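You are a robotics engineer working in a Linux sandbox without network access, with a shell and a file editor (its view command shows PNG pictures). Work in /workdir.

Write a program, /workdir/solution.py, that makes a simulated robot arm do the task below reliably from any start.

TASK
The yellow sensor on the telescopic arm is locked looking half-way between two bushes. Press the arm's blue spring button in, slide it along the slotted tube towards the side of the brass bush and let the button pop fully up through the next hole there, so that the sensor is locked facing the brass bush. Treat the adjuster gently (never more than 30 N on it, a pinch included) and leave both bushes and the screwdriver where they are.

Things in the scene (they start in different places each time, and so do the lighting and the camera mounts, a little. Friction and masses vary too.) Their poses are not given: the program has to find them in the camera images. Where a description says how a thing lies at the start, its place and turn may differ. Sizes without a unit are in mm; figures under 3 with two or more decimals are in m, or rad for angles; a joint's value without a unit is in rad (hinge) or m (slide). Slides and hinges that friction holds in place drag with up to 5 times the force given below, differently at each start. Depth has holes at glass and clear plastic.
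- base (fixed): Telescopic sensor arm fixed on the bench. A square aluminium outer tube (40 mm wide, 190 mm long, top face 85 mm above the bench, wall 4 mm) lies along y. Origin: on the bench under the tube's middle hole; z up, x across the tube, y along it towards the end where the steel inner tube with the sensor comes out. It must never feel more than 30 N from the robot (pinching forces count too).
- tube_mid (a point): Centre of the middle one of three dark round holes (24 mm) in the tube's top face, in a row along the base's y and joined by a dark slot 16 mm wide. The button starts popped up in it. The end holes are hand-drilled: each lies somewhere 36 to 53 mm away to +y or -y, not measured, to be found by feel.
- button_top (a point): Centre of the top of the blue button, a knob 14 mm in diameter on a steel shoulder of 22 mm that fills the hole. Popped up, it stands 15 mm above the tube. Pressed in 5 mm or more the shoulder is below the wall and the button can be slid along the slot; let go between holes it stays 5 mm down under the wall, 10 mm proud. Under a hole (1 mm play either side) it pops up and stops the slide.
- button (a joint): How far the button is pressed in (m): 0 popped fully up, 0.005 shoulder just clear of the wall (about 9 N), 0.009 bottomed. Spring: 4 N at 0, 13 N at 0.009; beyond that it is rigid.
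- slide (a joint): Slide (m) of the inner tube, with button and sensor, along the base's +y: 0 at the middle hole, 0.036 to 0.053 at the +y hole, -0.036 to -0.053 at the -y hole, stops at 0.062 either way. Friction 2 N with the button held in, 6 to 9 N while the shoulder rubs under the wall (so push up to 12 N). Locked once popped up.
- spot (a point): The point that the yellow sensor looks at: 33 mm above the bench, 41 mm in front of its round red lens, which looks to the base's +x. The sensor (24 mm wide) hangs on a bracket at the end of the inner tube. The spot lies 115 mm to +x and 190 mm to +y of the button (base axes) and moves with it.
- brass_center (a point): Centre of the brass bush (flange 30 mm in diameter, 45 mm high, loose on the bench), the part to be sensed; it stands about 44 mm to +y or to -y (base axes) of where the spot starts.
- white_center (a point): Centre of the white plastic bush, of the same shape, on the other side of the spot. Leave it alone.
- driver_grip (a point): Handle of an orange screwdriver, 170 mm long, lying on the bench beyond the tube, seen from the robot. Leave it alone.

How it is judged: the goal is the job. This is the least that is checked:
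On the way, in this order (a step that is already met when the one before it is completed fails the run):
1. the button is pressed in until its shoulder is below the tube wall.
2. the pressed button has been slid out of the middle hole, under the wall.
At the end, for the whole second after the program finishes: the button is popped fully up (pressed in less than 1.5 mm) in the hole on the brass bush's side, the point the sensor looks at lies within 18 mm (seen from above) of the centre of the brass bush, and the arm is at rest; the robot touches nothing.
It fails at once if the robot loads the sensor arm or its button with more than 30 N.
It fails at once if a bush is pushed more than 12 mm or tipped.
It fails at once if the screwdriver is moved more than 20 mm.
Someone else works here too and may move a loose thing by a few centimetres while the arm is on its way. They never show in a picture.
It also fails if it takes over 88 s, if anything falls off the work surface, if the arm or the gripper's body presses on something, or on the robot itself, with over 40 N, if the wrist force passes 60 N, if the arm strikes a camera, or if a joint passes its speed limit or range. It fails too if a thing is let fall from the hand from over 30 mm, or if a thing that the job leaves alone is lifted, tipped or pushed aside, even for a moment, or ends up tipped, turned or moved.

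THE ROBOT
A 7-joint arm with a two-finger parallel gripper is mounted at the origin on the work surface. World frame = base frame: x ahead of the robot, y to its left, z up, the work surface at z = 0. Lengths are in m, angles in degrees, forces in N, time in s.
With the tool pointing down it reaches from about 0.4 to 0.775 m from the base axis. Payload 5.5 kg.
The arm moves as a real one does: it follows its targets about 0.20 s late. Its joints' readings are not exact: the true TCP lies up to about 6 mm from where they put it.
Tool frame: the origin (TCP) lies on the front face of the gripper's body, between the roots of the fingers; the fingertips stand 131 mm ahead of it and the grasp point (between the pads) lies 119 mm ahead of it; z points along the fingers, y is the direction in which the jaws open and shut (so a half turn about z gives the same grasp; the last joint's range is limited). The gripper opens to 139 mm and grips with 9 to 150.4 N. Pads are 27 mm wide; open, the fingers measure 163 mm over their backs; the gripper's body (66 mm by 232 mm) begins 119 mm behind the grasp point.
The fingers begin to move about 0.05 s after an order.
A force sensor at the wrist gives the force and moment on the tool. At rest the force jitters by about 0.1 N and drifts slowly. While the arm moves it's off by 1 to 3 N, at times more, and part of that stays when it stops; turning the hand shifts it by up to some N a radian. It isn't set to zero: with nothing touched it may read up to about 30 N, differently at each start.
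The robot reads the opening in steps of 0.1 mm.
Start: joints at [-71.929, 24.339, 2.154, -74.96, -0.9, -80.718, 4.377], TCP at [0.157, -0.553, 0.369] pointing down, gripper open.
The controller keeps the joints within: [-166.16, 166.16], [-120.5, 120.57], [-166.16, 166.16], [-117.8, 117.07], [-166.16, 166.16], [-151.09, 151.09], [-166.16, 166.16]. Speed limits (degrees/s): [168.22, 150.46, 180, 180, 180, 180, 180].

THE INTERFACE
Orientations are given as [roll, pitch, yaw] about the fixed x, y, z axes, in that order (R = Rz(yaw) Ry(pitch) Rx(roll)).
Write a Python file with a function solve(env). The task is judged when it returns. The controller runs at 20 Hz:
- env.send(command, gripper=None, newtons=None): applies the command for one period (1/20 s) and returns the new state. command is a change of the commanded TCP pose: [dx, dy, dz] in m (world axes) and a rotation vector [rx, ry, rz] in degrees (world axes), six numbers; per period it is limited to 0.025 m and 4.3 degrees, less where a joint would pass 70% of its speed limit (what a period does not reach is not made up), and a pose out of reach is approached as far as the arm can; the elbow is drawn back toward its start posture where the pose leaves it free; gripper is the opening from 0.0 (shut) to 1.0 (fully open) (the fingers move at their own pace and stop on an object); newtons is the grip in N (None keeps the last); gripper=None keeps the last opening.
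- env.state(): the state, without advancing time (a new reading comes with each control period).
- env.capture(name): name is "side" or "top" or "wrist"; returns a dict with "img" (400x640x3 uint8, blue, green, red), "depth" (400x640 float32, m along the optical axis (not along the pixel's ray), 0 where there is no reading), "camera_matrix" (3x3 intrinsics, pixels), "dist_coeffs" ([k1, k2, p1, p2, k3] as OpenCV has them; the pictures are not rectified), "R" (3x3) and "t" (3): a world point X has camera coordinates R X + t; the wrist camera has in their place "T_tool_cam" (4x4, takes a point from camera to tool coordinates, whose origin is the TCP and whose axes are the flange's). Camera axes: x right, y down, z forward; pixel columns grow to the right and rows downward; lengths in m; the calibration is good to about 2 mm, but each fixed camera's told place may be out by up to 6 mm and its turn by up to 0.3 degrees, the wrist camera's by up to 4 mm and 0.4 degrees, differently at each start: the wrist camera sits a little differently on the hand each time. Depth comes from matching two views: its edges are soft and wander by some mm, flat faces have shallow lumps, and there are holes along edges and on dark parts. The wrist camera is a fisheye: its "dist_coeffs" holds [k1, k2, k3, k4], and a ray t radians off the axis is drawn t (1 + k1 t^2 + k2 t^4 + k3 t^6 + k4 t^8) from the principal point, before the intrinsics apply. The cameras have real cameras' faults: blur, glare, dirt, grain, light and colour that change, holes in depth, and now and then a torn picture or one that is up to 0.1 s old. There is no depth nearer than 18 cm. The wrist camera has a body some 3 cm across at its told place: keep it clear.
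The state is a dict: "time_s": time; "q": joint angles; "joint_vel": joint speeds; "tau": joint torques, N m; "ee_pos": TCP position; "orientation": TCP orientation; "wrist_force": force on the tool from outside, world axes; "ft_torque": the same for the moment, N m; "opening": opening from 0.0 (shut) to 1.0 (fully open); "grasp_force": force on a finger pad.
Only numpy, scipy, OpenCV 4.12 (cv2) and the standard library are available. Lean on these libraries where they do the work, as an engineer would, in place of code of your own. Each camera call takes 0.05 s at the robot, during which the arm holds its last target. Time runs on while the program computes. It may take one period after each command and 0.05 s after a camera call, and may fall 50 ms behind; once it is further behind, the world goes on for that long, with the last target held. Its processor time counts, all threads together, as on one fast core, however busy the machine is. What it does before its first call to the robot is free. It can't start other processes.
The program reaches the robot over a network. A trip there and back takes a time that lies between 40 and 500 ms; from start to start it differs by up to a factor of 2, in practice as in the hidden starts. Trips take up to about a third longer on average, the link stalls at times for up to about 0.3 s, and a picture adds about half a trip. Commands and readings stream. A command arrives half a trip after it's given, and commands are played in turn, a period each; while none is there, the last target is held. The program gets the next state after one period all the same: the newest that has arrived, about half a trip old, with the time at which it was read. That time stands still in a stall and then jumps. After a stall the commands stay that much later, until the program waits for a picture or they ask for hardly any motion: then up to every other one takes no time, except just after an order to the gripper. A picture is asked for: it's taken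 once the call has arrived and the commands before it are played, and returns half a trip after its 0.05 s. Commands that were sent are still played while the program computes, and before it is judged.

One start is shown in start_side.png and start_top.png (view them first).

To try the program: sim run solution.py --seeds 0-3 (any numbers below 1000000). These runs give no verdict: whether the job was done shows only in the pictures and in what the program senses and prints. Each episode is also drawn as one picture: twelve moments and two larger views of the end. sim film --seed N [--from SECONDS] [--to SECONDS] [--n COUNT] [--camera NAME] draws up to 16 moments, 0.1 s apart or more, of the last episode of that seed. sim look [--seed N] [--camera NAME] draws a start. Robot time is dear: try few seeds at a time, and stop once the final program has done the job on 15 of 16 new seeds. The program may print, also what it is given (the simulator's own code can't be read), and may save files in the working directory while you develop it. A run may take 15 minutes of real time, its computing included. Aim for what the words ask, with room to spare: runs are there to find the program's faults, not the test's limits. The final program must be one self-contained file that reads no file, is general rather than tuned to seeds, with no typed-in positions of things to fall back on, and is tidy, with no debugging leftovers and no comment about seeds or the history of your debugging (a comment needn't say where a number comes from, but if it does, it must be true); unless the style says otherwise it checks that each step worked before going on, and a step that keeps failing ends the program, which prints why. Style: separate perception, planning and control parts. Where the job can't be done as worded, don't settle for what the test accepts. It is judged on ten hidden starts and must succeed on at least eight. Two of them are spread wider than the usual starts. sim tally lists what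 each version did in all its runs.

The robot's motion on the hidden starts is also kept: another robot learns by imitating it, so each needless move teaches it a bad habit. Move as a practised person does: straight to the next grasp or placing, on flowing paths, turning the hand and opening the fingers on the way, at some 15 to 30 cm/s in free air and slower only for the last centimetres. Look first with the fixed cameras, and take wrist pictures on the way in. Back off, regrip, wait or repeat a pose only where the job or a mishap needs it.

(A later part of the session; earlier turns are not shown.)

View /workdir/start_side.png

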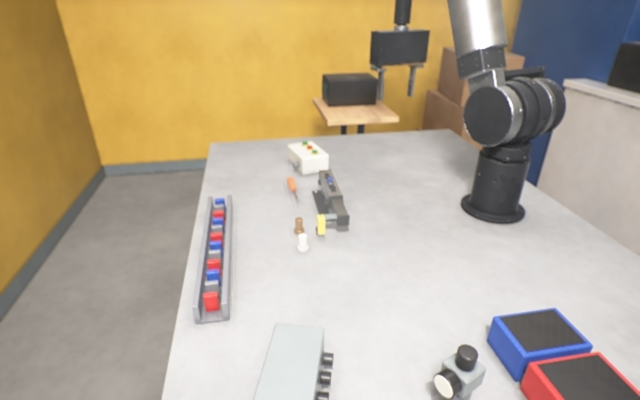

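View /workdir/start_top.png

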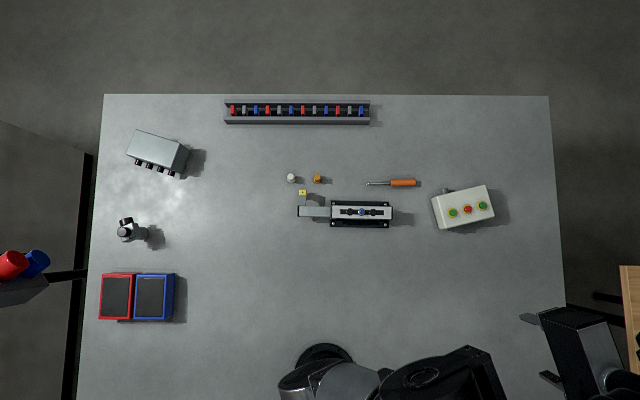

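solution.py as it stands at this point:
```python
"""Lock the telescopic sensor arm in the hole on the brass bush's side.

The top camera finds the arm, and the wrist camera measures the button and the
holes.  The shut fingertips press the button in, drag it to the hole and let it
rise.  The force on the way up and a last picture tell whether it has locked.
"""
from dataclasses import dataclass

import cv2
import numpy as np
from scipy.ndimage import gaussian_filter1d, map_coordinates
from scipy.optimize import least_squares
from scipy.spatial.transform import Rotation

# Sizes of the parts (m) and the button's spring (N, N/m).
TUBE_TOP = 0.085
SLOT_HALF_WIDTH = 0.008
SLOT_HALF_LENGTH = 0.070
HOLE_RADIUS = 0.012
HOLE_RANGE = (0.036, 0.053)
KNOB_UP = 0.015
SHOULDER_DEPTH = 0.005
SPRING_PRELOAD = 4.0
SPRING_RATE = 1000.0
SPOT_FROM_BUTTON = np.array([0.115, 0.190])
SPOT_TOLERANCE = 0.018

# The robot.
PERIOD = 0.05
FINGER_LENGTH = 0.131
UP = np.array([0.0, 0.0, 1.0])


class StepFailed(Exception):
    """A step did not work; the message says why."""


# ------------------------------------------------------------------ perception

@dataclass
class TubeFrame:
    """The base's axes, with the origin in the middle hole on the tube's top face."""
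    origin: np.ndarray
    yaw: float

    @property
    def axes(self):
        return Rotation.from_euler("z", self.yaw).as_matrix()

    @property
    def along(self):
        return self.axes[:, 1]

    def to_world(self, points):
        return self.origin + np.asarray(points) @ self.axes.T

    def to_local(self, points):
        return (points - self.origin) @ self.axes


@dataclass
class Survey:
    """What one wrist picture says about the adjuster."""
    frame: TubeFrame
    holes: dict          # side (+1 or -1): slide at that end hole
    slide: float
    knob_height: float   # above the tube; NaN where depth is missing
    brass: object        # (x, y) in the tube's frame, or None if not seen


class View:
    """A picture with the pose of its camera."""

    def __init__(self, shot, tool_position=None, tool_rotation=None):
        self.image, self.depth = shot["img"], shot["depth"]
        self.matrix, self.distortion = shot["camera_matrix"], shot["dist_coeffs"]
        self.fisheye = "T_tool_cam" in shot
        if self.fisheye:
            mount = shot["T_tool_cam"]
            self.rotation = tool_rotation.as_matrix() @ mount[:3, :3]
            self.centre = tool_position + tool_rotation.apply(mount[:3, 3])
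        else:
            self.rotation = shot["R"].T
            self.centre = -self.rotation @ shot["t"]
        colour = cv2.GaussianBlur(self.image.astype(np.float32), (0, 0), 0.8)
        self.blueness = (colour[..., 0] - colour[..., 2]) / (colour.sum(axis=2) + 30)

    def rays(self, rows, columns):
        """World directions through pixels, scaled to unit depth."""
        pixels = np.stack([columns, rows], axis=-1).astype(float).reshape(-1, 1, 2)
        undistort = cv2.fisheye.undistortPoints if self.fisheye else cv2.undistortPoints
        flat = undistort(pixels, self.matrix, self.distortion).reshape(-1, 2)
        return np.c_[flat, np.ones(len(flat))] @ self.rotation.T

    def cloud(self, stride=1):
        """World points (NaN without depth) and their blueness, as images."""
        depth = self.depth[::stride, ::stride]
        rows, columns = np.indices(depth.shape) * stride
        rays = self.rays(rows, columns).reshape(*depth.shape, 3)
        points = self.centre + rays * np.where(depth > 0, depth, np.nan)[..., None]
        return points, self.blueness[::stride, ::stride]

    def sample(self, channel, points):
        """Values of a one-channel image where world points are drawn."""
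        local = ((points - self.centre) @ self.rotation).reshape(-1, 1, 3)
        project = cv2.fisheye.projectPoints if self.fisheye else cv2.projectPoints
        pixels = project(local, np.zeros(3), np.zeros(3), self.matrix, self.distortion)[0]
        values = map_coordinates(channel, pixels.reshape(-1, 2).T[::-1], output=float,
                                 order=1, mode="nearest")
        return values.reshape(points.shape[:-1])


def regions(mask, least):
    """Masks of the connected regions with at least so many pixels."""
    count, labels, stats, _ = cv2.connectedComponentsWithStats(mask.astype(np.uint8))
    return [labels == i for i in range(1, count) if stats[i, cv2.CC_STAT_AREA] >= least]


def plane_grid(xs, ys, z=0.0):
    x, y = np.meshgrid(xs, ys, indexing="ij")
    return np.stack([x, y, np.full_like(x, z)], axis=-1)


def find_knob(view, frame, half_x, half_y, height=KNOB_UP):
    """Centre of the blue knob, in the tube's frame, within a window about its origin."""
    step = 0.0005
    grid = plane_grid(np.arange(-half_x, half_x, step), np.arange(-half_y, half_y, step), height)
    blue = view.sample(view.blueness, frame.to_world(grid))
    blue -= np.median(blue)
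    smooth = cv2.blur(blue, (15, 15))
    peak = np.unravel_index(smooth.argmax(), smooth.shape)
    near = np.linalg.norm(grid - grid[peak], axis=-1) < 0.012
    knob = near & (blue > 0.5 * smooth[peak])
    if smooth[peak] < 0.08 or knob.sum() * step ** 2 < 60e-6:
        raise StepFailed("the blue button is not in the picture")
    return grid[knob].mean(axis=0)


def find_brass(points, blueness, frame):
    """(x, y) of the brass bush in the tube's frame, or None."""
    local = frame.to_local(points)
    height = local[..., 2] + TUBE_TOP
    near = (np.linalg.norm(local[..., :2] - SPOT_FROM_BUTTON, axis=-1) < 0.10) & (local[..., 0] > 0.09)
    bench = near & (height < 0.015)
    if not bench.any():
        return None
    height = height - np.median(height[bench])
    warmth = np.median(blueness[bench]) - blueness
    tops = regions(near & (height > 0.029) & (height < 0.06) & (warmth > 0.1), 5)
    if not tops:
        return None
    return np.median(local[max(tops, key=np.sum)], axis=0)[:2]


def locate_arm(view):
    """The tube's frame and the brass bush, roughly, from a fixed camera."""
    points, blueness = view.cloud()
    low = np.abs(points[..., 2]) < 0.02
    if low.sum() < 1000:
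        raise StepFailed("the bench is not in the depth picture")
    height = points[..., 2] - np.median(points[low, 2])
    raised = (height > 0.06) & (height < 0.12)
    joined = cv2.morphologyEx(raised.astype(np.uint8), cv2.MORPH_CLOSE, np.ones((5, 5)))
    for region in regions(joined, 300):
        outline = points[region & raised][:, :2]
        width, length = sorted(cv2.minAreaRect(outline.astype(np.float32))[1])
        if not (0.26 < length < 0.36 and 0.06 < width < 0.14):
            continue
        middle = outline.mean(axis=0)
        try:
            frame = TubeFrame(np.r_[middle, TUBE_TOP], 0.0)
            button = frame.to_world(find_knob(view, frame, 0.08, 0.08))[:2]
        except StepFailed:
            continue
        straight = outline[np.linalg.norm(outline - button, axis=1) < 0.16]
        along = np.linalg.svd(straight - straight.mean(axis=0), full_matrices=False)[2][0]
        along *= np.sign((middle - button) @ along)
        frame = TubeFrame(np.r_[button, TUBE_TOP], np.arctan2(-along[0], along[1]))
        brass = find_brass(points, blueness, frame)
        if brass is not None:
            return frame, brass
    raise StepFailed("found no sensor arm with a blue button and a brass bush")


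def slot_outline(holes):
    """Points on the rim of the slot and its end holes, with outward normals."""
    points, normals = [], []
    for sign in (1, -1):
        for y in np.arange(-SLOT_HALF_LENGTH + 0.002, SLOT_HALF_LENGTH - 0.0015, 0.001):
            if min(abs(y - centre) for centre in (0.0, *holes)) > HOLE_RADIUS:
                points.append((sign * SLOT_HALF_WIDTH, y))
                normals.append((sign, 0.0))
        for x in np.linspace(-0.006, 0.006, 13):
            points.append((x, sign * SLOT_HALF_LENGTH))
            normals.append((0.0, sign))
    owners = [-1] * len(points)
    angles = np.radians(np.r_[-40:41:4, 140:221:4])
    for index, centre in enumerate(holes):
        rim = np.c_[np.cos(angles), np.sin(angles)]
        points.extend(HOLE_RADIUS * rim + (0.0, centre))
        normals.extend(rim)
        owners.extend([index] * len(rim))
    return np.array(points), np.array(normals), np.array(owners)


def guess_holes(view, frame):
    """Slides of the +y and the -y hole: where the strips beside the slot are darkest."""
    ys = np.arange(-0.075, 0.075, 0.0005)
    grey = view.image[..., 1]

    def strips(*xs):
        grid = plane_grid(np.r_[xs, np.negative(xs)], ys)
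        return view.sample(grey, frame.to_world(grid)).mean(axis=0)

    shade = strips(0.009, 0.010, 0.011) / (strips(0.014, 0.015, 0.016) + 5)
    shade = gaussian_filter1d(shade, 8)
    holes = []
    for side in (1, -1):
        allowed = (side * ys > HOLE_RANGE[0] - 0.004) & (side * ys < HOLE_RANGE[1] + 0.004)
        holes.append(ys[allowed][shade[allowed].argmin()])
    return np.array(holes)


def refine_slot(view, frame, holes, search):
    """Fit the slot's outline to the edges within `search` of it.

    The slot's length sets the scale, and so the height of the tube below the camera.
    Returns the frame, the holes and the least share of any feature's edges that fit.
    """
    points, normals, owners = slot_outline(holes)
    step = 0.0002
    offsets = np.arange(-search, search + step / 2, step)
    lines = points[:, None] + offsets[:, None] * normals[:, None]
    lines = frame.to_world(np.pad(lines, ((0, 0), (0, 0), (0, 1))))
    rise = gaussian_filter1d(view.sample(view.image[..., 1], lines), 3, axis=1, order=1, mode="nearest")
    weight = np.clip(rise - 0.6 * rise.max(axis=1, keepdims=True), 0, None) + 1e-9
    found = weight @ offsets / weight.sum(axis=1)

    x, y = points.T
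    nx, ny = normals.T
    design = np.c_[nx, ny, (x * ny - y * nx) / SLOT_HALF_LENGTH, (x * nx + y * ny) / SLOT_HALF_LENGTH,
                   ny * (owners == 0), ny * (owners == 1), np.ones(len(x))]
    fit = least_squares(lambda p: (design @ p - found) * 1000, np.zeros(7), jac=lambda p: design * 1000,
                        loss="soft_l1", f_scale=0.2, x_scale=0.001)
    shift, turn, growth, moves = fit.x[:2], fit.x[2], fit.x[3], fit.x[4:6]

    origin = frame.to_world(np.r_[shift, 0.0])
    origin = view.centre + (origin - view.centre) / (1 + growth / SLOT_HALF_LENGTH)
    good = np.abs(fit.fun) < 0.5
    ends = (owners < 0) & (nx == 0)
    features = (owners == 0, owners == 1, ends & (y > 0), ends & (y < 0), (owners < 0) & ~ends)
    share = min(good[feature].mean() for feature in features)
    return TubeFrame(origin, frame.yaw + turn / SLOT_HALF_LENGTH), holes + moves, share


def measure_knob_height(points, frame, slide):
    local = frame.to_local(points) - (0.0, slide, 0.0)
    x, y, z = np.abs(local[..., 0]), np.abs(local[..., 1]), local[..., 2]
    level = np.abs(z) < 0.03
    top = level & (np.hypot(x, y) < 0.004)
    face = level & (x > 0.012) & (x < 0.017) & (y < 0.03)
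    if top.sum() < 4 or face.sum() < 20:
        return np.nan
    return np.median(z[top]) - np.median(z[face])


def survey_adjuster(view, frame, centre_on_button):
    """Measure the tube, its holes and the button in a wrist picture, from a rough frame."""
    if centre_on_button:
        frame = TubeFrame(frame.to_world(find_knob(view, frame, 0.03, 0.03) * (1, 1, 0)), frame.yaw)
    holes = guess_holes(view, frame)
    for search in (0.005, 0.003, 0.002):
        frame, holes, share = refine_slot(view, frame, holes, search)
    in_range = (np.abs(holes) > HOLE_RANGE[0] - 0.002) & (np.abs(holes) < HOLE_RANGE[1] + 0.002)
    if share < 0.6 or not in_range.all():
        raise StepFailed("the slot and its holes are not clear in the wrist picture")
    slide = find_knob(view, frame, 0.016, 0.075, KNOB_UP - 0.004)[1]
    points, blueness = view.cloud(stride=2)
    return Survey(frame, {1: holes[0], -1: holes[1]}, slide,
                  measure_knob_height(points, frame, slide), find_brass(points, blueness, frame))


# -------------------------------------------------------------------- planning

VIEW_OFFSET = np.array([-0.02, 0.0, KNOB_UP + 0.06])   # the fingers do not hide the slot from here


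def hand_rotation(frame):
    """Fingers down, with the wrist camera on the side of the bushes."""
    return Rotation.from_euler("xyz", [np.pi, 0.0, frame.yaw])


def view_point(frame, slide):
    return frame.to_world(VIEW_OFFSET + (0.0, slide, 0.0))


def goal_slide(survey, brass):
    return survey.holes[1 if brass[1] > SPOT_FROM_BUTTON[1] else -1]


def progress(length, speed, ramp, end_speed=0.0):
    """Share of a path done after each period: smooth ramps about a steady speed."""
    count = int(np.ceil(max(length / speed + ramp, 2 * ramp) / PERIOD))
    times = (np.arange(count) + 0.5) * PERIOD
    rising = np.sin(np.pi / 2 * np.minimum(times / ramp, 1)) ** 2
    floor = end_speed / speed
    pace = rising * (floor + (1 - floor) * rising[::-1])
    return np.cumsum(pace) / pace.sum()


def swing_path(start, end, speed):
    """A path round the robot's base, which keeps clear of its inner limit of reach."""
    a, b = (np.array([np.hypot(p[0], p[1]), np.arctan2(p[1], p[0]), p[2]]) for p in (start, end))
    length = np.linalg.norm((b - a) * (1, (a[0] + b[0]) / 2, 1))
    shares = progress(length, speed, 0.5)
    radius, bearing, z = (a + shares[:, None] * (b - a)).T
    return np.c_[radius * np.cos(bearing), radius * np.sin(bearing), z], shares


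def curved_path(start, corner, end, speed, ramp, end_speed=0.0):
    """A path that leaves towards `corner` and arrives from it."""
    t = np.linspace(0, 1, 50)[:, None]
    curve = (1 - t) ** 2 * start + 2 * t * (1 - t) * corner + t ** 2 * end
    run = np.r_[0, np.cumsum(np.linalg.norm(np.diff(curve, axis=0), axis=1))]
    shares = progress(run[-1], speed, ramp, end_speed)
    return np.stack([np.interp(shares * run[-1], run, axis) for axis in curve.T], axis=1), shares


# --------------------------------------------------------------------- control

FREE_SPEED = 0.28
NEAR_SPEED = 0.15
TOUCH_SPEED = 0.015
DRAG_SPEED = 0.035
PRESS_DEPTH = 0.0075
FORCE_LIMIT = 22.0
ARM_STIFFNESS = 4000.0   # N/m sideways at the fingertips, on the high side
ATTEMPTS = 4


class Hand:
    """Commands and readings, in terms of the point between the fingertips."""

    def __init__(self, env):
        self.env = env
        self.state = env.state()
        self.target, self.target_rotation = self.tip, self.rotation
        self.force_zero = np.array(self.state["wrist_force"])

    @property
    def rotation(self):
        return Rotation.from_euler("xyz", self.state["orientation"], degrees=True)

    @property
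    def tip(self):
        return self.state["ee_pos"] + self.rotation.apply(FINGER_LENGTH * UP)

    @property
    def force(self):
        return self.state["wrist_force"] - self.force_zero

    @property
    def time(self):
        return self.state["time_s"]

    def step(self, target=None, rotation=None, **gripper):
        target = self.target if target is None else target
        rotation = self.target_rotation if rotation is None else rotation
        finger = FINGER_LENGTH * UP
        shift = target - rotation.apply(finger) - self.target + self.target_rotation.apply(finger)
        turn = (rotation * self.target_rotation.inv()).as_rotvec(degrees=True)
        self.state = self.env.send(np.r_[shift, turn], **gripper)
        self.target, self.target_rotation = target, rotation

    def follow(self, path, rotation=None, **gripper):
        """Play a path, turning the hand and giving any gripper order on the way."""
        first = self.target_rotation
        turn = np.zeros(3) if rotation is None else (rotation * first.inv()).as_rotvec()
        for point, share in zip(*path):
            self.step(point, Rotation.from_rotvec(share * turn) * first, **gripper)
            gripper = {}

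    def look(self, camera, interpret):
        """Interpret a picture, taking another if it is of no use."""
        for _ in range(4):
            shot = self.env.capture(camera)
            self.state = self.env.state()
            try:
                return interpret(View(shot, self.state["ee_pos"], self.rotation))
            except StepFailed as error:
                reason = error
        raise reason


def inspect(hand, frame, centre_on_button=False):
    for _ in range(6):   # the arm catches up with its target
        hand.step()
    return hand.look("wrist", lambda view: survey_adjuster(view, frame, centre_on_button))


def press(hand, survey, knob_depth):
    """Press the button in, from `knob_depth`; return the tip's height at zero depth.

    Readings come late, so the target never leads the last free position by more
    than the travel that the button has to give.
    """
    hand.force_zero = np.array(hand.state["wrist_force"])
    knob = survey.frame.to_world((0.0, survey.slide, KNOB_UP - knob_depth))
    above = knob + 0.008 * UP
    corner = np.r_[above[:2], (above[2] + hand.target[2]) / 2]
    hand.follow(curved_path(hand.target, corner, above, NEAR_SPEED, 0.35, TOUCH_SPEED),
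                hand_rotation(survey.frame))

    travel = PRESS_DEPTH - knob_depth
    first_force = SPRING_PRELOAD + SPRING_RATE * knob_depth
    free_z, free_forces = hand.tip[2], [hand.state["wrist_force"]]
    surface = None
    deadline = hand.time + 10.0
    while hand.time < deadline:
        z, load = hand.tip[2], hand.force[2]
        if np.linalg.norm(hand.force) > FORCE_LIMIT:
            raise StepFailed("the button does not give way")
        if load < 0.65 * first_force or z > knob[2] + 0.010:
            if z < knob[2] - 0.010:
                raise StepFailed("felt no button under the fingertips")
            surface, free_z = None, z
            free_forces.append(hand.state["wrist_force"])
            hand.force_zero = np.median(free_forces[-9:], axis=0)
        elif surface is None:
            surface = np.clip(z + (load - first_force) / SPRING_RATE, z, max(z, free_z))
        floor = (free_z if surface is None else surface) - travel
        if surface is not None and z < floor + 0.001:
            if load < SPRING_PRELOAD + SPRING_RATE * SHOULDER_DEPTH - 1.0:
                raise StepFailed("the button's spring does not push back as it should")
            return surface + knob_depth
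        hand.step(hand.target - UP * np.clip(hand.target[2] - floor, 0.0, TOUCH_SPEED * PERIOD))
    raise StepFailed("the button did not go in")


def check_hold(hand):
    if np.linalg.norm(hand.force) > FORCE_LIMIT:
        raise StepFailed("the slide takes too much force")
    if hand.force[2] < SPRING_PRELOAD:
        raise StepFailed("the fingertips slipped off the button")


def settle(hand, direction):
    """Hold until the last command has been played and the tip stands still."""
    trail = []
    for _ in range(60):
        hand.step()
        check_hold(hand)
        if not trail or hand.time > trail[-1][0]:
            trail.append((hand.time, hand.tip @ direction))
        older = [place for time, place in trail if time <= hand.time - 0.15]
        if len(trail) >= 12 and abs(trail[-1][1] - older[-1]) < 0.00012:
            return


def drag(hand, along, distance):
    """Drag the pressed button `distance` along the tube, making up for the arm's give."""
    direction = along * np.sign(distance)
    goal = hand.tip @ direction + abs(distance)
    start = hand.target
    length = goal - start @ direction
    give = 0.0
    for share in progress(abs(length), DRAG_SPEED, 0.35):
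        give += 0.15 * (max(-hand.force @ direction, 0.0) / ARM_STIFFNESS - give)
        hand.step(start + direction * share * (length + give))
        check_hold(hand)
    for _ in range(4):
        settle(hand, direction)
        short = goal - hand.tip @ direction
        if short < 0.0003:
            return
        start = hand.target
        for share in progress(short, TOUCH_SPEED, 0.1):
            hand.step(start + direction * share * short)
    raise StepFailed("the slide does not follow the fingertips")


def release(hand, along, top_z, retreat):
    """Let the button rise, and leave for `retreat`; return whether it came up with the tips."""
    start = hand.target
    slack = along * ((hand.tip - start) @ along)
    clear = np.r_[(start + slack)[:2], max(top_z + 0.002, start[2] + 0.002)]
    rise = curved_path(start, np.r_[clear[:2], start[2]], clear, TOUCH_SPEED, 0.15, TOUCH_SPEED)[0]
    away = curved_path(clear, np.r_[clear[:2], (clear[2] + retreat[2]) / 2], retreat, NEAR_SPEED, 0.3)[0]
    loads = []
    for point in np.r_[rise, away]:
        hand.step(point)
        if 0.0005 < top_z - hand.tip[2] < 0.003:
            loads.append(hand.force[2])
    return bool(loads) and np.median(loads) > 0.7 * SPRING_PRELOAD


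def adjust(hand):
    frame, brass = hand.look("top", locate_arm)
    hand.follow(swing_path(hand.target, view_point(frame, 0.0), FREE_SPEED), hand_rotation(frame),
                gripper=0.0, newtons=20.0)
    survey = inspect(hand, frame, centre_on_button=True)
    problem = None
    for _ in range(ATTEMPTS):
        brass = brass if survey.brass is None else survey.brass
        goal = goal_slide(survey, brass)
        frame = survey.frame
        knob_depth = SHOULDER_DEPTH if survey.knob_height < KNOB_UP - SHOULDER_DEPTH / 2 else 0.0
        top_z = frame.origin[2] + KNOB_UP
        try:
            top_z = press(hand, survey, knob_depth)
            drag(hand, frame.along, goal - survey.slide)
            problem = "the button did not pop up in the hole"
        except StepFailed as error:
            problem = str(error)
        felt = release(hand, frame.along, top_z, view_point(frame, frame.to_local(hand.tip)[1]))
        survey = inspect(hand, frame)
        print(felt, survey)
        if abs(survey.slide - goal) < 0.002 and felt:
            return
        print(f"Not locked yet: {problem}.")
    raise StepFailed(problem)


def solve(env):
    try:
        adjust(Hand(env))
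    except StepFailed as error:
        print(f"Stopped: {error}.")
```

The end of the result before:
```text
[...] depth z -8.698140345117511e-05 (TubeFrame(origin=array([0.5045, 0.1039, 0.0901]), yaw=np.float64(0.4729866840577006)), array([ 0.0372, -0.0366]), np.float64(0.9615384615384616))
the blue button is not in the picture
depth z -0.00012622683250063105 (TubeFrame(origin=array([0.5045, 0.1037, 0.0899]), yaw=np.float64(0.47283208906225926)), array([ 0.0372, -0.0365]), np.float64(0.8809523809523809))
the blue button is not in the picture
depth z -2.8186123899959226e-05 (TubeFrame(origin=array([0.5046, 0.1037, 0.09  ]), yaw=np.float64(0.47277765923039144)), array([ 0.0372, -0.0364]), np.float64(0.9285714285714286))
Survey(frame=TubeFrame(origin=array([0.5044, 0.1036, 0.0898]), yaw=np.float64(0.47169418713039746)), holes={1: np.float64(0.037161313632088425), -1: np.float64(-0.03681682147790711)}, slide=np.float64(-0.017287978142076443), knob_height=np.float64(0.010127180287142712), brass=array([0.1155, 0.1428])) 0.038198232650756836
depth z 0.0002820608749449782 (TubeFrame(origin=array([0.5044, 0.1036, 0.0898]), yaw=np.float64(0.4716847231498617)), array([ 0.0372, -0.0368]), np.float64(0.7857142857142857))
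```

```bash
cd /workdir; cat > dev/wrap.py <<'E'

import pickle as _pk, time as _tm, sys as _sys, os as _os
class _Rec:
    def __init__(s,env): s.env=env; s.log=[]; s.caps=[]; s.cmd=np.array(env.state()['ee_pos'])
    def state(s): return s.env.state()
    def send(s,c,**k):
        st=s.env.send(c,**k); s.cmd=s.cmd+c[:3]
        f=_sys._getframe(2); n=f.f_code.co_name
        if n=='follow': n=f.f_back.f_code.co_name+'_f'
        s.log.append((n,s.cmd,st)); return st
    def capture(s,n):
        c=s.env.capture(n); s.caps.append(dict(c,st=s.env.state(),name=n)); return c
_solve=solve
def solve(env):
    np.set_printoptions(precision=4,suppress=True,legacy='1.25')
    r=_Rec(env)
    try: _solve(r)
    finally:
        n='r_%s'%_os.urandom(3).hex(); print('saved',n); _pk.dump(dict(log=r.log,caps=r.caps),open('/workdir/data/%s.pkl'%n,'wb'))
E
cat > dev/mu.py <<'E'

_press=press; _once=[]
def press(hand,survey,kd):
    top=_press(hand,survey,kd)
    if not _once:
        _once.append(1); start=hand.target.copy(); d=survey.frame.along
        for i in range(20): hand.step(start+UP*0.005*min(1,i/8))
        s2=hand.target.copy(); out=[]
        for i in range(44):
            hand.step(s2+d*0.00025*min(i,30)); out.append((round(-hand.force@d,1),round(hand.force[2],1),round((hand.tip-start)@d*1e3,1)))
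        print('MU',out[16::3])
        s3=hand.target.copy()
        for i in range(40): hand.step(s3+UP*0.012*min(1,i/8)-d*0.0075*min(1,max(0,i-8)/8))
        hand.follow(curved_path(hand.target,hand.target+UP*.01,view_point(survey.frame,0),.1,.3))
        s=inspect(hand,survey.frame); print(s); survey.slide=s.slide
        top=_press(hand,survey,kd)
    return top
E
cat > dev/log.py <<'E'
import sys;sys.path.insert(0,'.')
from solution import *
import pickle
D=pickle.load(open('data/%s.pkl'%sys.argv[1],'rb'));k=int(sys.argv[2])
fr,b=locate_arm(View(D['caps'][0]))
c=D['caps'][1];rot=lambda st:Rotation.from_euler('xyz',st['orientation'],degrees=True)
fr=survey_adjuster(View(c,c['st']['ee_pos'],rot(c['st'])),fr,True).frame; f0=c['st']['wrist_force']
for i,(tag,p,st) in enumerate(D['log']):
    if i%k or tag=='adjust_f': continue
    f=(st['wrist_force']-f0)@fr.axes; q=fr.to_local(st['ee_pos']+rot(st).apply([0,0,.131]))*1e3; p=fr.to_local(p-UP*.131)*1e3
    print('%-8s %5.2f cmd %6.1f %6.2f %6.2f | tip %6.2f %6.2f %6.2f | F %5.1f %5.1f %5.1f g %.1f'%(tag,st['time_s'],*p,*q,*f,st['grasp_force']))
E
cat solution.py dev/wrap.py > dev/run.py; sim run dev/run.py --seeds 0,2
```

```text
seed 0: ran (15.37 s, 0.12 s of it while the program computed)
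  peaks (forces smoothed over 0.04 s; joint_speed as a share of its limit): {'wrist_N': 12.41, 'joint_speed': 0.15}
  printed:
    Stopped: the slot and its holes are not clear in the wrist picture.
    saved r_c9312a
seed 2: ran (13.17 s, 0.22 s of it while the program computed)
  peaks (forces smoothed over 0.04 s; joint_speed as a share of its limit): {'wrist_N': 12.28, 'joint_speed': 0.16}
  printed:
    True Survey(frame=TubeFrame(origin=array([ 0.4468, -0.0582,  0.0879]), yaw=-0.5759649065025363), holes={1: 0.05170388292780772, -1: -0.0513190981464959}, slide=0.05145791245791254, knob_height=0.015664405217583, brass=array([0.1144, 0.2325]))
    saved r_1a3c3f
seed 0 drawn, picture: /workdir/pics/film_9_0.png
seed 2 drawn, picture: /workdir/pics/film_9_2.png
2 run
```

```bash
cd /workdir; python3 dev/log.py r_1a3c3f 2; cat > dev/caps.py <<'E'
import sys,pickle,cv2,numpy as np
im=[]
for n in sys.argv[1:]:
    im+=[c['img'][:280] for c in pickle.load(open('data/%s.pkl'%n,'rb'))['caps'] if c['name']=='wrist']
if len(im)%2: im.append(im[0]*0)
cv2.imwrite('m.png',np.vstack([np.hstack(im[i:i+2]) for i in range(0,len(im),2)]))
E
python3 dev/caps.py r_c9312a r_1a3c3f
```

View /workdir/m.png

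```text
inspect   3.29 cmd  -18.6   1.94  73.03 | tip  11.24 -34.57  80.57 | F   0.1   0.5  -0.7 g 0.0
inspect   3.43 cmd  -18.6   1.94  73.03 | tip  -5.24 -12.87  76.98 | F  -1.3   1.0  -0.4 g 0.0
inspect   3.54 cmd  -18.6   1.94  73.03 | tip -13.38  -2.57  75.26 | F  -0.8   1.9  -0.2 g 0.0
press_f   4.16 cmd  -18.1   1.88  72.40 | tip -18.66   1.62  72.89 | F  -0.5  -0.0   0.3 g 0.0
press_f   4.24 cmd  -15.2   1.53  68.23 | tip -18.59   1.68  72.98 | F  -0.2  -0.1  -0.0 g 0.0
press_f   4.35 cmd   -9.8   0.87  59.30 | tip -18.55   1.67  73.02 | F  -0.2   0.0   0.1 g 0.0
press_f   4.44 cmd   -4.5   0.23  47.53 | tip -18.54   1.72  73.05 | F  -0.1   0.2  -0.1 g 0.0
press_f   4.53 cmd   -1.2  -0.17  35.68 | tip -18.40   1.68  73.12 | F  -0.4   0.1   0.3 g 0.0
press_f   4.65 cmd   -0.1  -0.30  27.32 | tip -16.59   1.78  71.51 | F  -0.4  -0.0   0.8 g 0.0
press_f   4.76 cmd   -0.0  -0.31  23.72 | tip -12.78   1.71  65.74 | F  -0.8   0.2   0.4 g 0.0
press     4.85 cmd    0.0  -0.31  23.00 | tip  -8.09   1.71  57.39 | F  -0.0   0.7   0.3 g 0.0
press     4.95 cmd    0.0  -0.31  23.00 | tip  -4.47   0.88  45.76 | F  -0.1   0.1  -0.8 g 0.0
press     5.04 cmd    0.0  -0.31  23.00 | tip  -2.71  -0.09  36.18 | F  -0.7  -0.4  -1.1 g 0.0
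press     5.15 cmd    0.0  -0.31  23.00 | tip  -1.33  -0.67  28.52 | F  -0.3  -0.4  -1.1 g 0.0
press     5.25 cmd    0.0  -0.31  21.50 | tip  -0.46  -0.81  25.19 | F  -0.4   0.0  -0.6 g 0.0
press     5.34 cmd    0.0  -0.31  20.00 | tip  -0.16  -0.53  24.16 | F  -0.4   0.0  -0.1 g 0.0
press     5.42 cmd    0.0  -0.31  18.50 | tip  -0.42  -0.63  23.69 | F  -0.8   0.1   0.1 g 0.0
press     5.53 cmd    0.0  -0.31  17.00 | tip  -0.52  -0.69  23.33 | F  -0.8  -0.0   0.2 g 0.0
press     5.63 cmd    0.0  -0.31  15.72 | tip  -0.17  -0.49  22.93 | F  -0.6  -0.1   0.2 g 0.0
press     5.75 cmd    0.0  -0.31  14.75 | tip  -0.11  -0.45  21.56 | F  -0.2  -0.2   0.0 g 0.0
press     5.84 cmd    0.0  -0.31  13.44 | tip  -0.11  -0.45  20.20 | F  -0.4   0.0   0.2 g 0.0
press     5.95 cmd    0.0  -0.31  11.95 | tip   0.04  -0.35  18.63 | F  -0.7   0.0  -0.1 g 0.0
press     6.05 cmd    0.0  -0.31  10.45 | tip   0.24  -0.23  17.30 | F  -0.8   0.0   0.1 g 0.0
press     6.15 cmd    0.0  -0.31   9.20 | tip   0.29  -0.22  16.16 | F  -0.6   0.5   4.0 g 1.9
press     6.26 cmd    0.0  -0.31   8.66 | tip   0.33  -0.20  15.03 | F  -1.1  -0.3   4.9 g 2.4
press     6.33 cmd    0.0  -0.31   8.66 | tip   0.37  -0.19  14.16 | F  -1.7  -0.4   5.5 g 2.9
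press     6.45 cmd    0.0  -0.31   8.66 | tip   0.39  -0.18  12.53 | F  -2.2  -0.5   7.4 g 3.7
press     6.53 cmd    0.0  -0.31   8.66 | tip   0.41  -0.18  11.37 | F  -2.1  -0.4   8.4 g 4.3
press     6.65 cmd    0.0  -0.31   8.66 | tip   0.40  -0.19  10.01 | F  -2.4  -0.4   9.3 g 4.9
drag      6.75 cmd    0.0  -0.29   8.66 | tip   0.32  -0.23   9.30 | F  -0.9   0.8  10.2 g 5.3
drag      6.82 cmd    0.0   0.39   8.66 | tip   0.28  -0.26   9.03 | F   0.0   1.4  10.6 g 5.4
drag      6.94 cmd    0.0   2.51   8.66 | tip   0.29  -0.25   8.98 | F  -0.4   1.1  10.7 g 5.4
drag      7.06 cmd    0.0   5.78   8.66 | tip   0.31  -0.25   8.95 | F  -0.4   1.0  10.7 g 5.4
drag      7.12 cmd    0.0   9.27   8.66 | tip   0.32  -0.23   8.94 | F  -0.6   0.8  10.8 g 5.5
drag      7.25 cmd    0.0  12.75   8.66 | tip   0.36  -0.15   8.90 | F  -1.6  -0.8  10.6 g 5.5
drag      7.34 cmd    0.0  16.28   8.66 | tip   0.43   0.16   8.82 | F  -3.3  -3.5  10.6 g 5.5
drag      7.41 cmd    0.0  19.85   8.66 | tip   0.42   1.10   8.78 | F  -2.9  -3.4  10.9 g 5.5
drag      7.56 cmd    0.0  23.42   8.66 | tip   0.40   5.24   8.75 | F  -2.8  -3.5  11.0 g 5.5
drag      7.65 cmd    0.0  26.99   8.66 | tip   0.37   8.30   8.72 | F  -2.9  -3.6  10.8 g 5.6
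drag      7.75 cmd    0.0  30.56   8.66 | tip   0.35  11.75   8.70 | F  -2.9  -3.3  10.4 g 5.6
drag      7.80 cmd    0.0  34.12   8.66 | tip   0.34  13.49   8.69 | F  -3.2  -3.3  10.9 g 5.6
drag      7.94 cmd    0.0  37.69   8.66 | tip   0.30  18.51   8.68 | F  -3.0  -3.5  10.9 g 5.6
drag      8.05 cmd   -0.0  41.25   8.66 | tip   0.28  22.38   8.68 | F  -3.1  -3.0  11.2 g 5.6
drag      8.14 cmd    0.0  44.79   8.66 | tip   0.27  25.65   8.67 | F  -3.4  -3.2  11.3 g 5.6
drag      8.25 cmd    0.0  48.33   8.66 | tip   0.24  29.52   8.66 | F  -3.5  -3.2  11.0 g 5.6
drag      8.35 cmd    0.0  51.17   8.66 | tip   0.22  33.08   8.66 | F  -3.4  -3.1  11.1 g 5.6
drag      8.45 cmd    0.0  52.55   8.66 | tip   0.19  36.66   8.65 | F  -2.8  -3.2  10.8 g 5.6
drag      8.55 cmd   -0.0  52.77   8.66 | tip   0.18  40.22   8.65 | F  -3.4  -3.2  10.8 g 5.7
settle    8.60 cmd   -0.0  52.77   8.66 | tip   0.16  41.98   8.65 | F  -3.3  -3.3  10.7 g 5.7
settle    8.75 cmd   -0.0  52.77   8.66 | tip   0.12  47.15   8.61 | F  -3.4  -3.0  10.7 g 5.7
settle    8.82 cmd   -0.0  52.77   8.66 | tip   0.11  49.08   8.58 | F  -3.0  -3.0  11.1 g 5.7
settle    8.95 cmd   -0.0  52.77   8.66 | tip   0.09  51.39   8.53 | F  -3.3  -2.7  11.0 g 5.7
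settle    9.03 cmd   -0.0  52.77   8.66 | tip   0.07  51.91   8.54 | F  -3.6  -2.9  10.9 g 5.7
settle    9.12 cmd   -0.0  52.77   8.66 | tip   0.08  52.12   8.59 | F  -3.3  -2.9  11.0 g 5.7
settle    9.26 cmd   -0.0  52.77   8.66 | tip   0.09  52.20   8.62 | F  -3.6  -2.8  11.0 g 5.7
release   9.36 cmd   -0.0  52.73   8.68 | tip   0.10  52.20   8.63 | F  -3.4  -3.0  11.0 g 5.7
release   9.44 cmd    0.0  52.48   9.57 | tip   0.09  52.22   8.62 | F  -3.6  -3.0  11.0 g 5.7
release   9.55 cmd   -0.0  52.36  10.89 | tip   0.09  52.21   8.63 | F  -3.8  -3.0  11.1 g 5.7
release   9.62 cmd    0.0  52.29  12.21 | tip   0.10  52.21   8.63 | F  -3.6  -3.0  11.0 g 5.7
release   9.74 cmd    0.0  52.25  13.53 | tip   0.09  52.20   8.63 | F  -3.5  -2.9  10.9 g 5.7
release   9.85 cmd   -0.0  52.22  14.86 | tip   0.08  52.17   8.83 | F  -3.4  -2.5  10.9 g 5.6
release   9.94 cmd   -0.0  52.21  16.18 | tip   0.06  52.14   9.21 | F  -3.1  -2.2  10.4 g 5.4
release  10.04 cmd   -0.0  52.20  17.50 | tip   0.03  52.11   9.65 | F  -2.9  -1.2  10.0 g 5.2
release  10.14 cmd   -0.0  52.20  18.28 | tip  -0.01  52.05  10.29 | F  -2.2  -0.6   9.0 g 4.9
release  10.23 cmd   -0.1  52.20  21.80 | tip  -0.01  52.05  11.26 | F  -2.1  -0.8   8.3 g 4.4
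release  10.36 cmd   -1.2  52.20  31.82 | tip  -0.04  52.04  12.87 | F  -1.6  -0.5   6.6 g 3.6
release  10.46 cmd   -4.4  52.20  44.90 | tip  -0.05  52.03  14.15 | F  -1.6  -0.4   5.4 g 2.9
release  10.56 cmd   -9.6  52.20  57.48 | tip  -0.07  52.04  15.41 | F  -1.4  -0.3   4.2 g 2.3
release  10.60 cmd  -15.6  52.20  68.40 | tip  -0.09  52.02  15.86 | F  -1.4  -0.4   3.6 g 2.1
release  10.76 cmd  -19.4  52.20  74.09 | tip  -0.76  51.70  19.69 | F  -0.3   0.2  -1.8 g 0.0
release  10.85 cmd  -20.0  52.20  75.00 | tip  -1.74  51.77  26.38 | F   0.0  -0.5  -1.3 g 0.0
inspect  10.93 cmd  -20.0  52.20  75.00 | tip  -3.25  52.15  35.62 | F   0.0  -0.1  -0.9 g 0.0
inspect  11.05 cmd  -20.0  52.20  75.00 | tip  -7.13  52.46  50.57 | F  -0.2   0.5   0.4 g 0.0
inspect  11.12 cmd  -20.0  52.20  75.00 | tip -10.77  52.69  59.63 | F  -0.7   0.1   0.6 g 0.0
```

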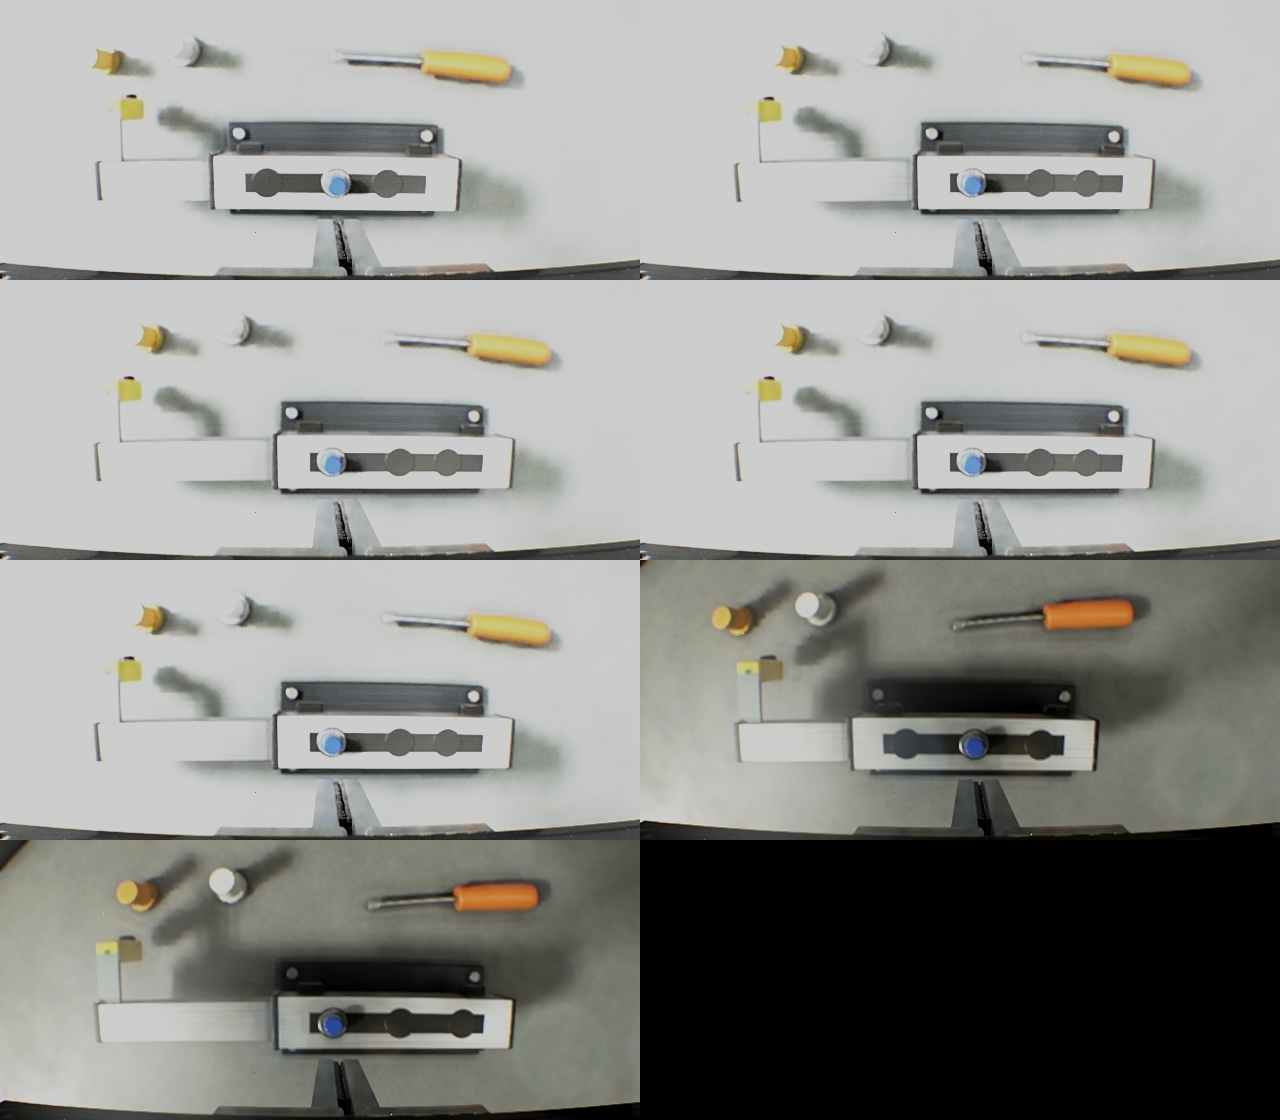

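```bash
cd /workdir; python3 - <<'E'
s=open('solution.py').read()
def rep(a,b):
    global s
    assert s.count(a)==1,a
    s=s.replace(a,b)
rep('''    holes: dict          # side (+1 or -1): slide at that end hole
''','''    holes: np.ndarray    # slide at the +y hole and at the -y hole
''')
rep('''def slot_outline(holes):
    """Points on the rim of the slot and its end holes, with outward normals."""''','''def slot_outline(holes, slide):
    """Points on the rim of the slot and its end holes, away from the button.

    Returns them with their outward normals and the index of their hole (-1: the slot).
    """''')
rep('''    return np.array(points), np.array(normals), np.array(owners)''','''    points = np.array(points)
    visible = np.linalg.norm(points - (0.0, slide), axis=1) > HOLE_RADIUS + 0.003
    return points[visible], np.array(normals)[visible], np.array(owners)[visible]''')
rep("def refine_slot(view, frame, holes, search)","def refine_slot(view, frame, holes, slide, search)")
rep("slot_outline(holes)\n","slot_outline(holes, slide)\n")
rep("for feature in features)","for feature in features if feature.sum() > 5)")
a=s.index("def survey_adjuster"); b=s.index("# -------------------------------------------------------------------- planning")
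s=s[:a]+'''def survey_adjuster(view, frame, known_holes=None):
    """Measure the tube and the button in a wrist picture, from a rough frame.

    Without `known_holes` the button is in the middle hole and the end holes are measured too.
    """
    if known_holes is None:
        frame = TubeFrame(frame.to_world(find_knob(view, frame, 0.03, 0.03) * (1, 1, 0)), frame.yaw)
        holes, slide = guess_holes(view, frame), 0.0
    else:
        holes, slide = known_holes, find_slide(view, frame)
    for search in (0.005, 0.003, 0.002):
        frame, fitted, share = refine_slot(view, frame, holes, slide, search)
        holes = fitted if known_holes is None else known_holes
    in_range = (np.abs(holes) > HOLE_RANGE[0] - 0.002) & (np.abs(holes) < HOLE_RANGE[1] + 0.002)
    if share < 0.6 or not in_range.all():
        raise StepFailed("the slot and its holes are not clear in the wrist picture")
    slide = find_slide(view, frame)
    points, blueness = view.cloud(stride=2)
    return Survey(frame, holes, slide, measure_knob_height(points, frame, slide),
                  find_brass(points, blueness, frame))


'''+s[b:]
rep('''def measure_knob_height''','''def find_slide(view, frame):
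    return find_knob(view, frame, 0.016, 0.075, KNOB_UP - 0.003)[1]


def measure_knob_height''')
rep("survey.holes[1 if brass[1] > SPOT_FROM_BUTTON[1] else -1]","survey.holes[0 if brass[1] > SPOT_FROM_BUTTON[1] else 1]")
rep("def inspect(hand, frame, centre_on_button=False)","def inspect(hand, frame, known_holes=None)")
rep("survey_adjuster(view, frame, centre_on_button))","survey_adjuster(view, frame, known_holes))")
rep("inspect(hand, frame, centre_on_button=True)","inspect(hand, frame)\n    print(survey)")
rep("        survey = inspect(hand, frame)\n","        survey = inspect(hand, frame, survey.holes)\n")
rep("above = knob + 0.008 * UP","above = knob + HEIGHT_DOUBT * UP")
rep("free_z, free_forces = hand.tip[2], [","free_z, free_forces = above[2], [")
rep("surface, free_z = None, z\n","surface, free_z = None, min(z, free_z)\n")
rep("FORCE_LIMIT = 22.0","HEIGHT_DOUBT = 0.005     # of the knob's height as the wrist camera gives it\nFORCE_LIMIT = 22.0")
open('solution.py','w').write(s)
E
sed -i 's/,fr,True)/,fr)/' dev/log.py; sed -i 's/inspect(hand,survey.frame)/inspect(hand,survey.frame,survey.holes)/' dev/mu.py
cat > dev/t2.py <<'E'
import sys;sys.path.insert(0,'.')
from solution import *
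import pickle,glob,os
np.set_printoptions(precision=2,suppress=True,linewidth=200)
rot=lambda st:Rotation.from_euler('xyz',st['orientation'],degrees=True)
tip=lambda st:st['ee_pos']+rot(st).apply([0,0,.131])
for f in sorted(glob.glob('data/r_*'),key=os.path.getmtime)[-int(sys.argv[1]):]:
    D=pickle.load(open(f,'rb')); fr,b=locate_arm(View(D['caps'][0])); h=None; print(f,'top',fr.origin*1e3,'%.2f'%np.degrees(fr.yaw),b*1e3); f1=None
    for c in D['caps'][1:]:
        if c['name']!='wrist': continue
        try: s=survey_adjuster(View(c,c['st']['ee_pos'],rot(c['st'])),fr,h)
        except StepFailed as e: print('  ',e); continue
        f1=f1 or s.frame
        fr,h=s.frame,s.holes; print('   o',f1.to_local(fr.origin)*1e3,'yaw %.2f'%np.degrees(fr.yaw),'holes',h*1e3,'slide %.2f h %.1f'%(s.slide*1e3,s.knob_height*1e3),None if s.brass is None else s.brass*1e3)
    L=D['log']; dr=[i for i,l in enumerate(L) if l[0]=='drag']; rl=[i for i,l in enumerate(L) if l[0]=='release']
    if not dr: continue
    f0=D['caps'][1]['st']['wrist_force']; F=lambda i:(L[i][2]['wrist_force']-f0)@f1.axes
    a,b=f1.to_local(tip(L[dr[0]][2])),f1.to_local(tip(L[rl[0]][2]))
    print('   tip',a*1e3,b*1e3,'travel %.2f'%((b-a)[1]*1e3),'give %.2f'%((f1.to_local(L[rl[0]-1][1])-b)[1]*1e3),'F',F(rl[0]),'maxF %.1f'%max(np.linalg.norm(F(i)) for i in range(dr[0],rl[0])),'nsettle',sum(l[0]=='settle' for l in L))
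E
python3 dev/t2.py 9; cat solution.py dev/mu.py dev/wrap.py > dev/run_mu.py; sim run dev/run_mu.py --seeds 3-6;  python3 dev/t2.py 4
```

```text
data/r_1a3c3f.pkl top [449.75 -56.94  85.  ] -32.47 [115.31 235.82]
   o [0. 0. 0.] yaw -32.96 holes [ 51.85 -51.16] slide -0.29 h 15.1 [114.66 231.98]
   o [-0.34 -0.52  1.12] yaw -33.00 holes [ 51.85 -51.16] slide 51.43 h 15.7 [114.41 232.44]
   tip [ 0.32 -0.23  9.3 ] [ 0.1  52.2   8.62] travel 52.43 give 0.57 F [-3.44 -3.04 11.04] maxF 12.5 nsettle 15
data/r_c9312a.pkl top [462.41 -29.67  85.  ] 24.72 [116.2  230.15]
   o [0. 0. 0.] yaw 24.13 holes [ 52.51 -38.72] slide -0.71 h 15.6 [109.6  221.48]
   o [-0.35  0.35  1.6 ] yaw 24.13 holes [ 52.51 -38.72] slide 51.31 h 15.4 [109.71 221.29]
   o [-0.    0.32  1.29] yaw 24.03 holes [ 52.51 -38.72] slide 51.36 h 15.1 [109.81 221.34]
   o [0.08 0.33 1.41] yaw 24.02 holes [ 52.51 -38.72] slide 51.45 h 15.0 [109.03 222.02]
   o [-0.08  0.3   1.08] yaw 24.07 holes [ 52.51 -38.72] slide 51.53 h 15.3 [110.62 222.57]
   tip [ 0.06 -0.9   6.68] [ 0.34 52.2   6.54] travel 53.09 give 1.16 F [-3.   -2.32 11.07] maxF 12.7 nsettle 29
seed 3: ran (22.46 s, 0.19 s of it while the program computed)
  peaks (forces smoothed over 0.04 s; joint_speed as a share of its limit): {'wrist_N': 12.86, 'joint_speed': 0.14}
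  printed:
    Survey(frame=TubeFrame(origin=array([ 0.5991, -0.0866,  0.0909]), yaw=0.2760971982221557), holes=array([ 0.0372, -0.0373]), slide=-0.0005054179566562868, knob_height=0.015477805267513248, brass=array([0.1143, 0.2231]))
    MU [(3.7, 5.7, 0.2), (5.1, 5.4, 0.5), (5.2, 5.3, 1.2), (4.9, 5.5, 2.0), (5.0, 5.4, 2.6), (4.8, 5.4, 3.4), (4.9, 5.3, 4.2), (5.0, 5.3, 4.8), (5.2, 5.6, 5.4), (5.3, 5.9, 5.6)]
    Survey(frame=TubeFrame(origin=array([ 0.5985, -0.0874,  0.0918]), yaw=0.27487658856988584), holes=array([ 0.0372, -0.0373]), slide=0.0004428794992175937, knob_height=0.015734923169964915, brass=array([0.1146, 0.2234]))
    True Survey(frame=TubeFrame(origin=array([ 0.5981, -0.0871,  0.0916]), yaw=0.2748921576126304), holes=array([ 0.0372, -0.0373]), slide=0.036728328173374764, knob_height=0.01571549483626128, brass=array([0.116 , 0.2274]))
    saved r_9e8a0f
seed 4: ran (23.91 s, 0.2 s of it while the program computed)
  peaks (forces smoothed over 0.04 s; joint_speed as a share of its limit): {'wrist_N': 11.78, 'joint_speed': 0.15}
  printed:
    Survey(frame=TubeFrame(origin=array([0.5413, 0.0233, 0.0865]), yaw=0.19075760376857961), holes=array([ 0.037 , -0.0503]), slide=-0.0006763826606875343, knob_height=0.015167832930799261, brass=array([0.1156, 0.2262]))
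    MU [(1.5, 6.1, 0.2), (3.5, 5.8, 1.0), (4.5, 5.9, 1.1), (4.5, 6.0, 1.8), (4.7, 6.2, 2.6), (4.9, 6.2, 3.2), (4.7, 6.2, 4.0), (5.2, 6.2, 4.5), (4.9, 6.1, 5.4), (5.3, 6.3, 5.6)]
    Survey(frame=TubeFrame(origin=array([0.5408, 0.0229, 0.0871]), yaw=0.1910343240648687), holes=array([ 0.037 , -0.0503]), slide=0.0003428781204112272, knob_height=0.01534435822680319, brass=array([0.1155, 0.2259]))
    True Survey(frame=TubeFrame(origin=array([0.5403, 0.0231, 0.0869]), yaw=0.19142197355755797), holes=array([ 0.037 , -0.0503]), slide=0.03664568081991231, knob_height=0.01573801367741273, brass=array([0.1161, 0.227 ]))
    saved r_dd70e8
seed 5: ran (24.87 s, 0.18 s of it while the program computed)
  peaks (forces smoothed over 0.04 s; joint_speed as a share of its limit): {'wrist_N': 12.91, 'joint_speed': 0.15}
  printed:
    Survey(frame=TubeFrame(origin=array([0.5445, 0.0653, 0.0874]), yaw=-0.029031490557877293), holes=array([ 0.0527, -0.0363]), slide=-0.0007446646341462849, knob_height=0.015322010830650878, brass=array([0.1159, 0.1412]))
    MU [(1.5, 6.9, 0.1), (3.2, 6.8, 0.2), (4.6, 7.0, 0.4), (4.6, 6.8, 1.0), (5.8, 6.4, 1.3), (5.8, 6.3, 2.0), (5.5, 6.4, 3.0), (5.6, 6.2, 3.7), (5.8, 6.6, 4.4), (5.9, 6.7, 5.1)]
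    Survey(frame=TubeFrame(origin=array([0.5441, 0.0642, 0.0885]), yaw=-0.03048603000284825), holes=array([ 0.0527, -0.0363]), slide=6.938893903907228e-17, knob_height=0.015793476910985146, brass=array([0.1159, 0.1402]))
    True Survey(frame=TubeFrame(origin=array([0.5436, 0.0638, 0.0876]), yaw=-0.03012765516694757), holes=array([ 0.0527, -0.0363]), slide=-0.035887708649468913, knob_height=0.015365671845846529, brass=array([0.1162, 0.14  ]))
    saved r_c263cf
seed 6: ran (24.04 s, 0.21 s of it while the program computed)
  peaks (forces smoothed over 0.04 s; joint_speed as a share of its limit): {'wrist_N': 12.92, 'joint_speed': 0.16}
  printed:
    Survey(frame=TubeFrame(origin=array([0.5078, 0.0085, 0.0912]), yaw=-0.28347909681301886), holes=array([ 0.05  , -0.0526]), slide=-0.0011268796992480582, knob_height=0.015434840406544414, brass=array([0.1116, 0.2279]))
    MU [(3.9, 6.6, 0.1), (4.6, 6.1, 0.6), (5.2, 6.3, 1.4), (5.4, 5.9, 2.0), (5.4, 6.2, 2.5), (5.5, 6.3, 3.5), (5.4, 6.0, 4.2), (5.0, 6.0, 4.9), (5.5, 6.4, 5.7), (5.5, 6.4, 6.0)]
    Survey(frame=TubeFrame(origin=array([0.5073, 0.0076, 0.0921]), yaw=-0.2846759783011466), holes=array([ 0.05  , -0.0526]), slide=-0.0010082266910419876, knob_height=0.01537243005869926, brass=array([0.1111, 0.227 ]))
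    True Survey(frame=TubeFrame(origin=array([0.5071, 0.008 , 0.0927]), yaw=-0.2838331609602788), holes=array([ 0.05  , -0.0526]), slide=0.048977653631285076, knob_height=0.015521532343294703, brass=array([0.1116, 0.2277]))
    saved r_46a832
seed 3 drawn, picture: /workdir/pics/film_13_3.png
seed 4 drawn, picture: /workdir/pics/film_13_4.png
seed 5 drawn, picture: /workdir/pics/film_13_5.png
seed 6 drawn, picture: /workdir/pics/film_13_6.png
4 run
data/r_9e8a0f.pkl top [595.62 -88.14  85.  ] 16.98 [118.11 229.19]
   o [0. 0. 0.] yaw 15.82 holes [ 37.19 -37.31] slide -0.51 h 15.5 [114.35 223.06]
   o [-0.76 -0.67  0.88] yaw 15.75 holes [ 37.19 -37.31] slide 0.44 h 15.7 [114.59 223.4 ]
   o [-1.1  -0.22  0.68] yaw 15.75 holes [ 37.19 -37.31] slide 36.73 h 15.7 [115.99 227.42]
   tip [-0.03  0.09  6.32] [-0.09 36.87  5.28] travel 36.78 give 2.17 F [-0.29 -5.09 11.31] maxF 13.0 nsettle 27
data/r_dd70e8.pkl top [531.76  25.29  85.  ] 11.15 [119.35 232.28]
   o [0. 0. 0.] yaw 10.93 holes [ 36.98 -50.28] slide -0.68 h 15.2 [115.56 226.15]
   o [-0.58 -0.27  0.59] yaw 10.95 holes [ 36.98 -50.28] slide 0.34 h 15.3 [115.45 225.91]
   o [-1.02  0.06  0.37] yaw 10.97 holes [ 36.98 -50.28] slide 36.65 h 15.7 [116.08 226.98]
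   tip [ 0.37  0.05 10.44] [ 0.19 36.79  9.57] travel 36.74 give 1.23 F [ 2.37 -1.65 11.41] maxF 12.2 nsettle 42
data/r_46a832.pkl top [504.85   8.49  85.  ] -16.35 [110.34 230.14]
   o [0. 0. 0.] yaw -16.24 holes [ 49.97 -52.61] slide -1.13 h 15.4 [111.6  227.95]
   o [-0.22 -0.99  0.91] yaw -16.31 holes [ 49.97 -52.61] slide -1.01 h 15.4 [111.12 227.  ]
   o [-0.56 -0.72  1.54] yaw -16.26 holes [ 49.97 -52.61] slide 48.99 h 15.5 [111.63 227.67]
   tip [ 0.15 -1.27  5.73] [ 0.04 49.66  4.92] travel 50.92 give 1.54 F [-2.27 -5.28 11.56] maxF 13.5 nsettle 30
data/r_c263cf.pkl top [537.08  66.37  85.  ] -1.08 [117.74 143.43]
   o [0. 0. 0.] yaw -1.66 holes [ 52.66 -36.26] slide -0.74 h 15.3 [115.93 141.19]
   o [-0.37 -1.12  1.08] yaw -1.75 holes [ 52.66 -36.26] slide 0.00 h 15.8 [115.9  140.18]
   o [-0.86 -1.54  0.21] yaw -1.73 holes [ 52.66 -36.26] slide -35.90 h 15.4 [116.24 140.04]
   tip [ 0.39 -0.2   9.45] [  0.5  -36.58   8.15] travel -36.38 give -1.83 F [ 0.82  4.35 12.07] maxF 13.2 nsettle 36
```

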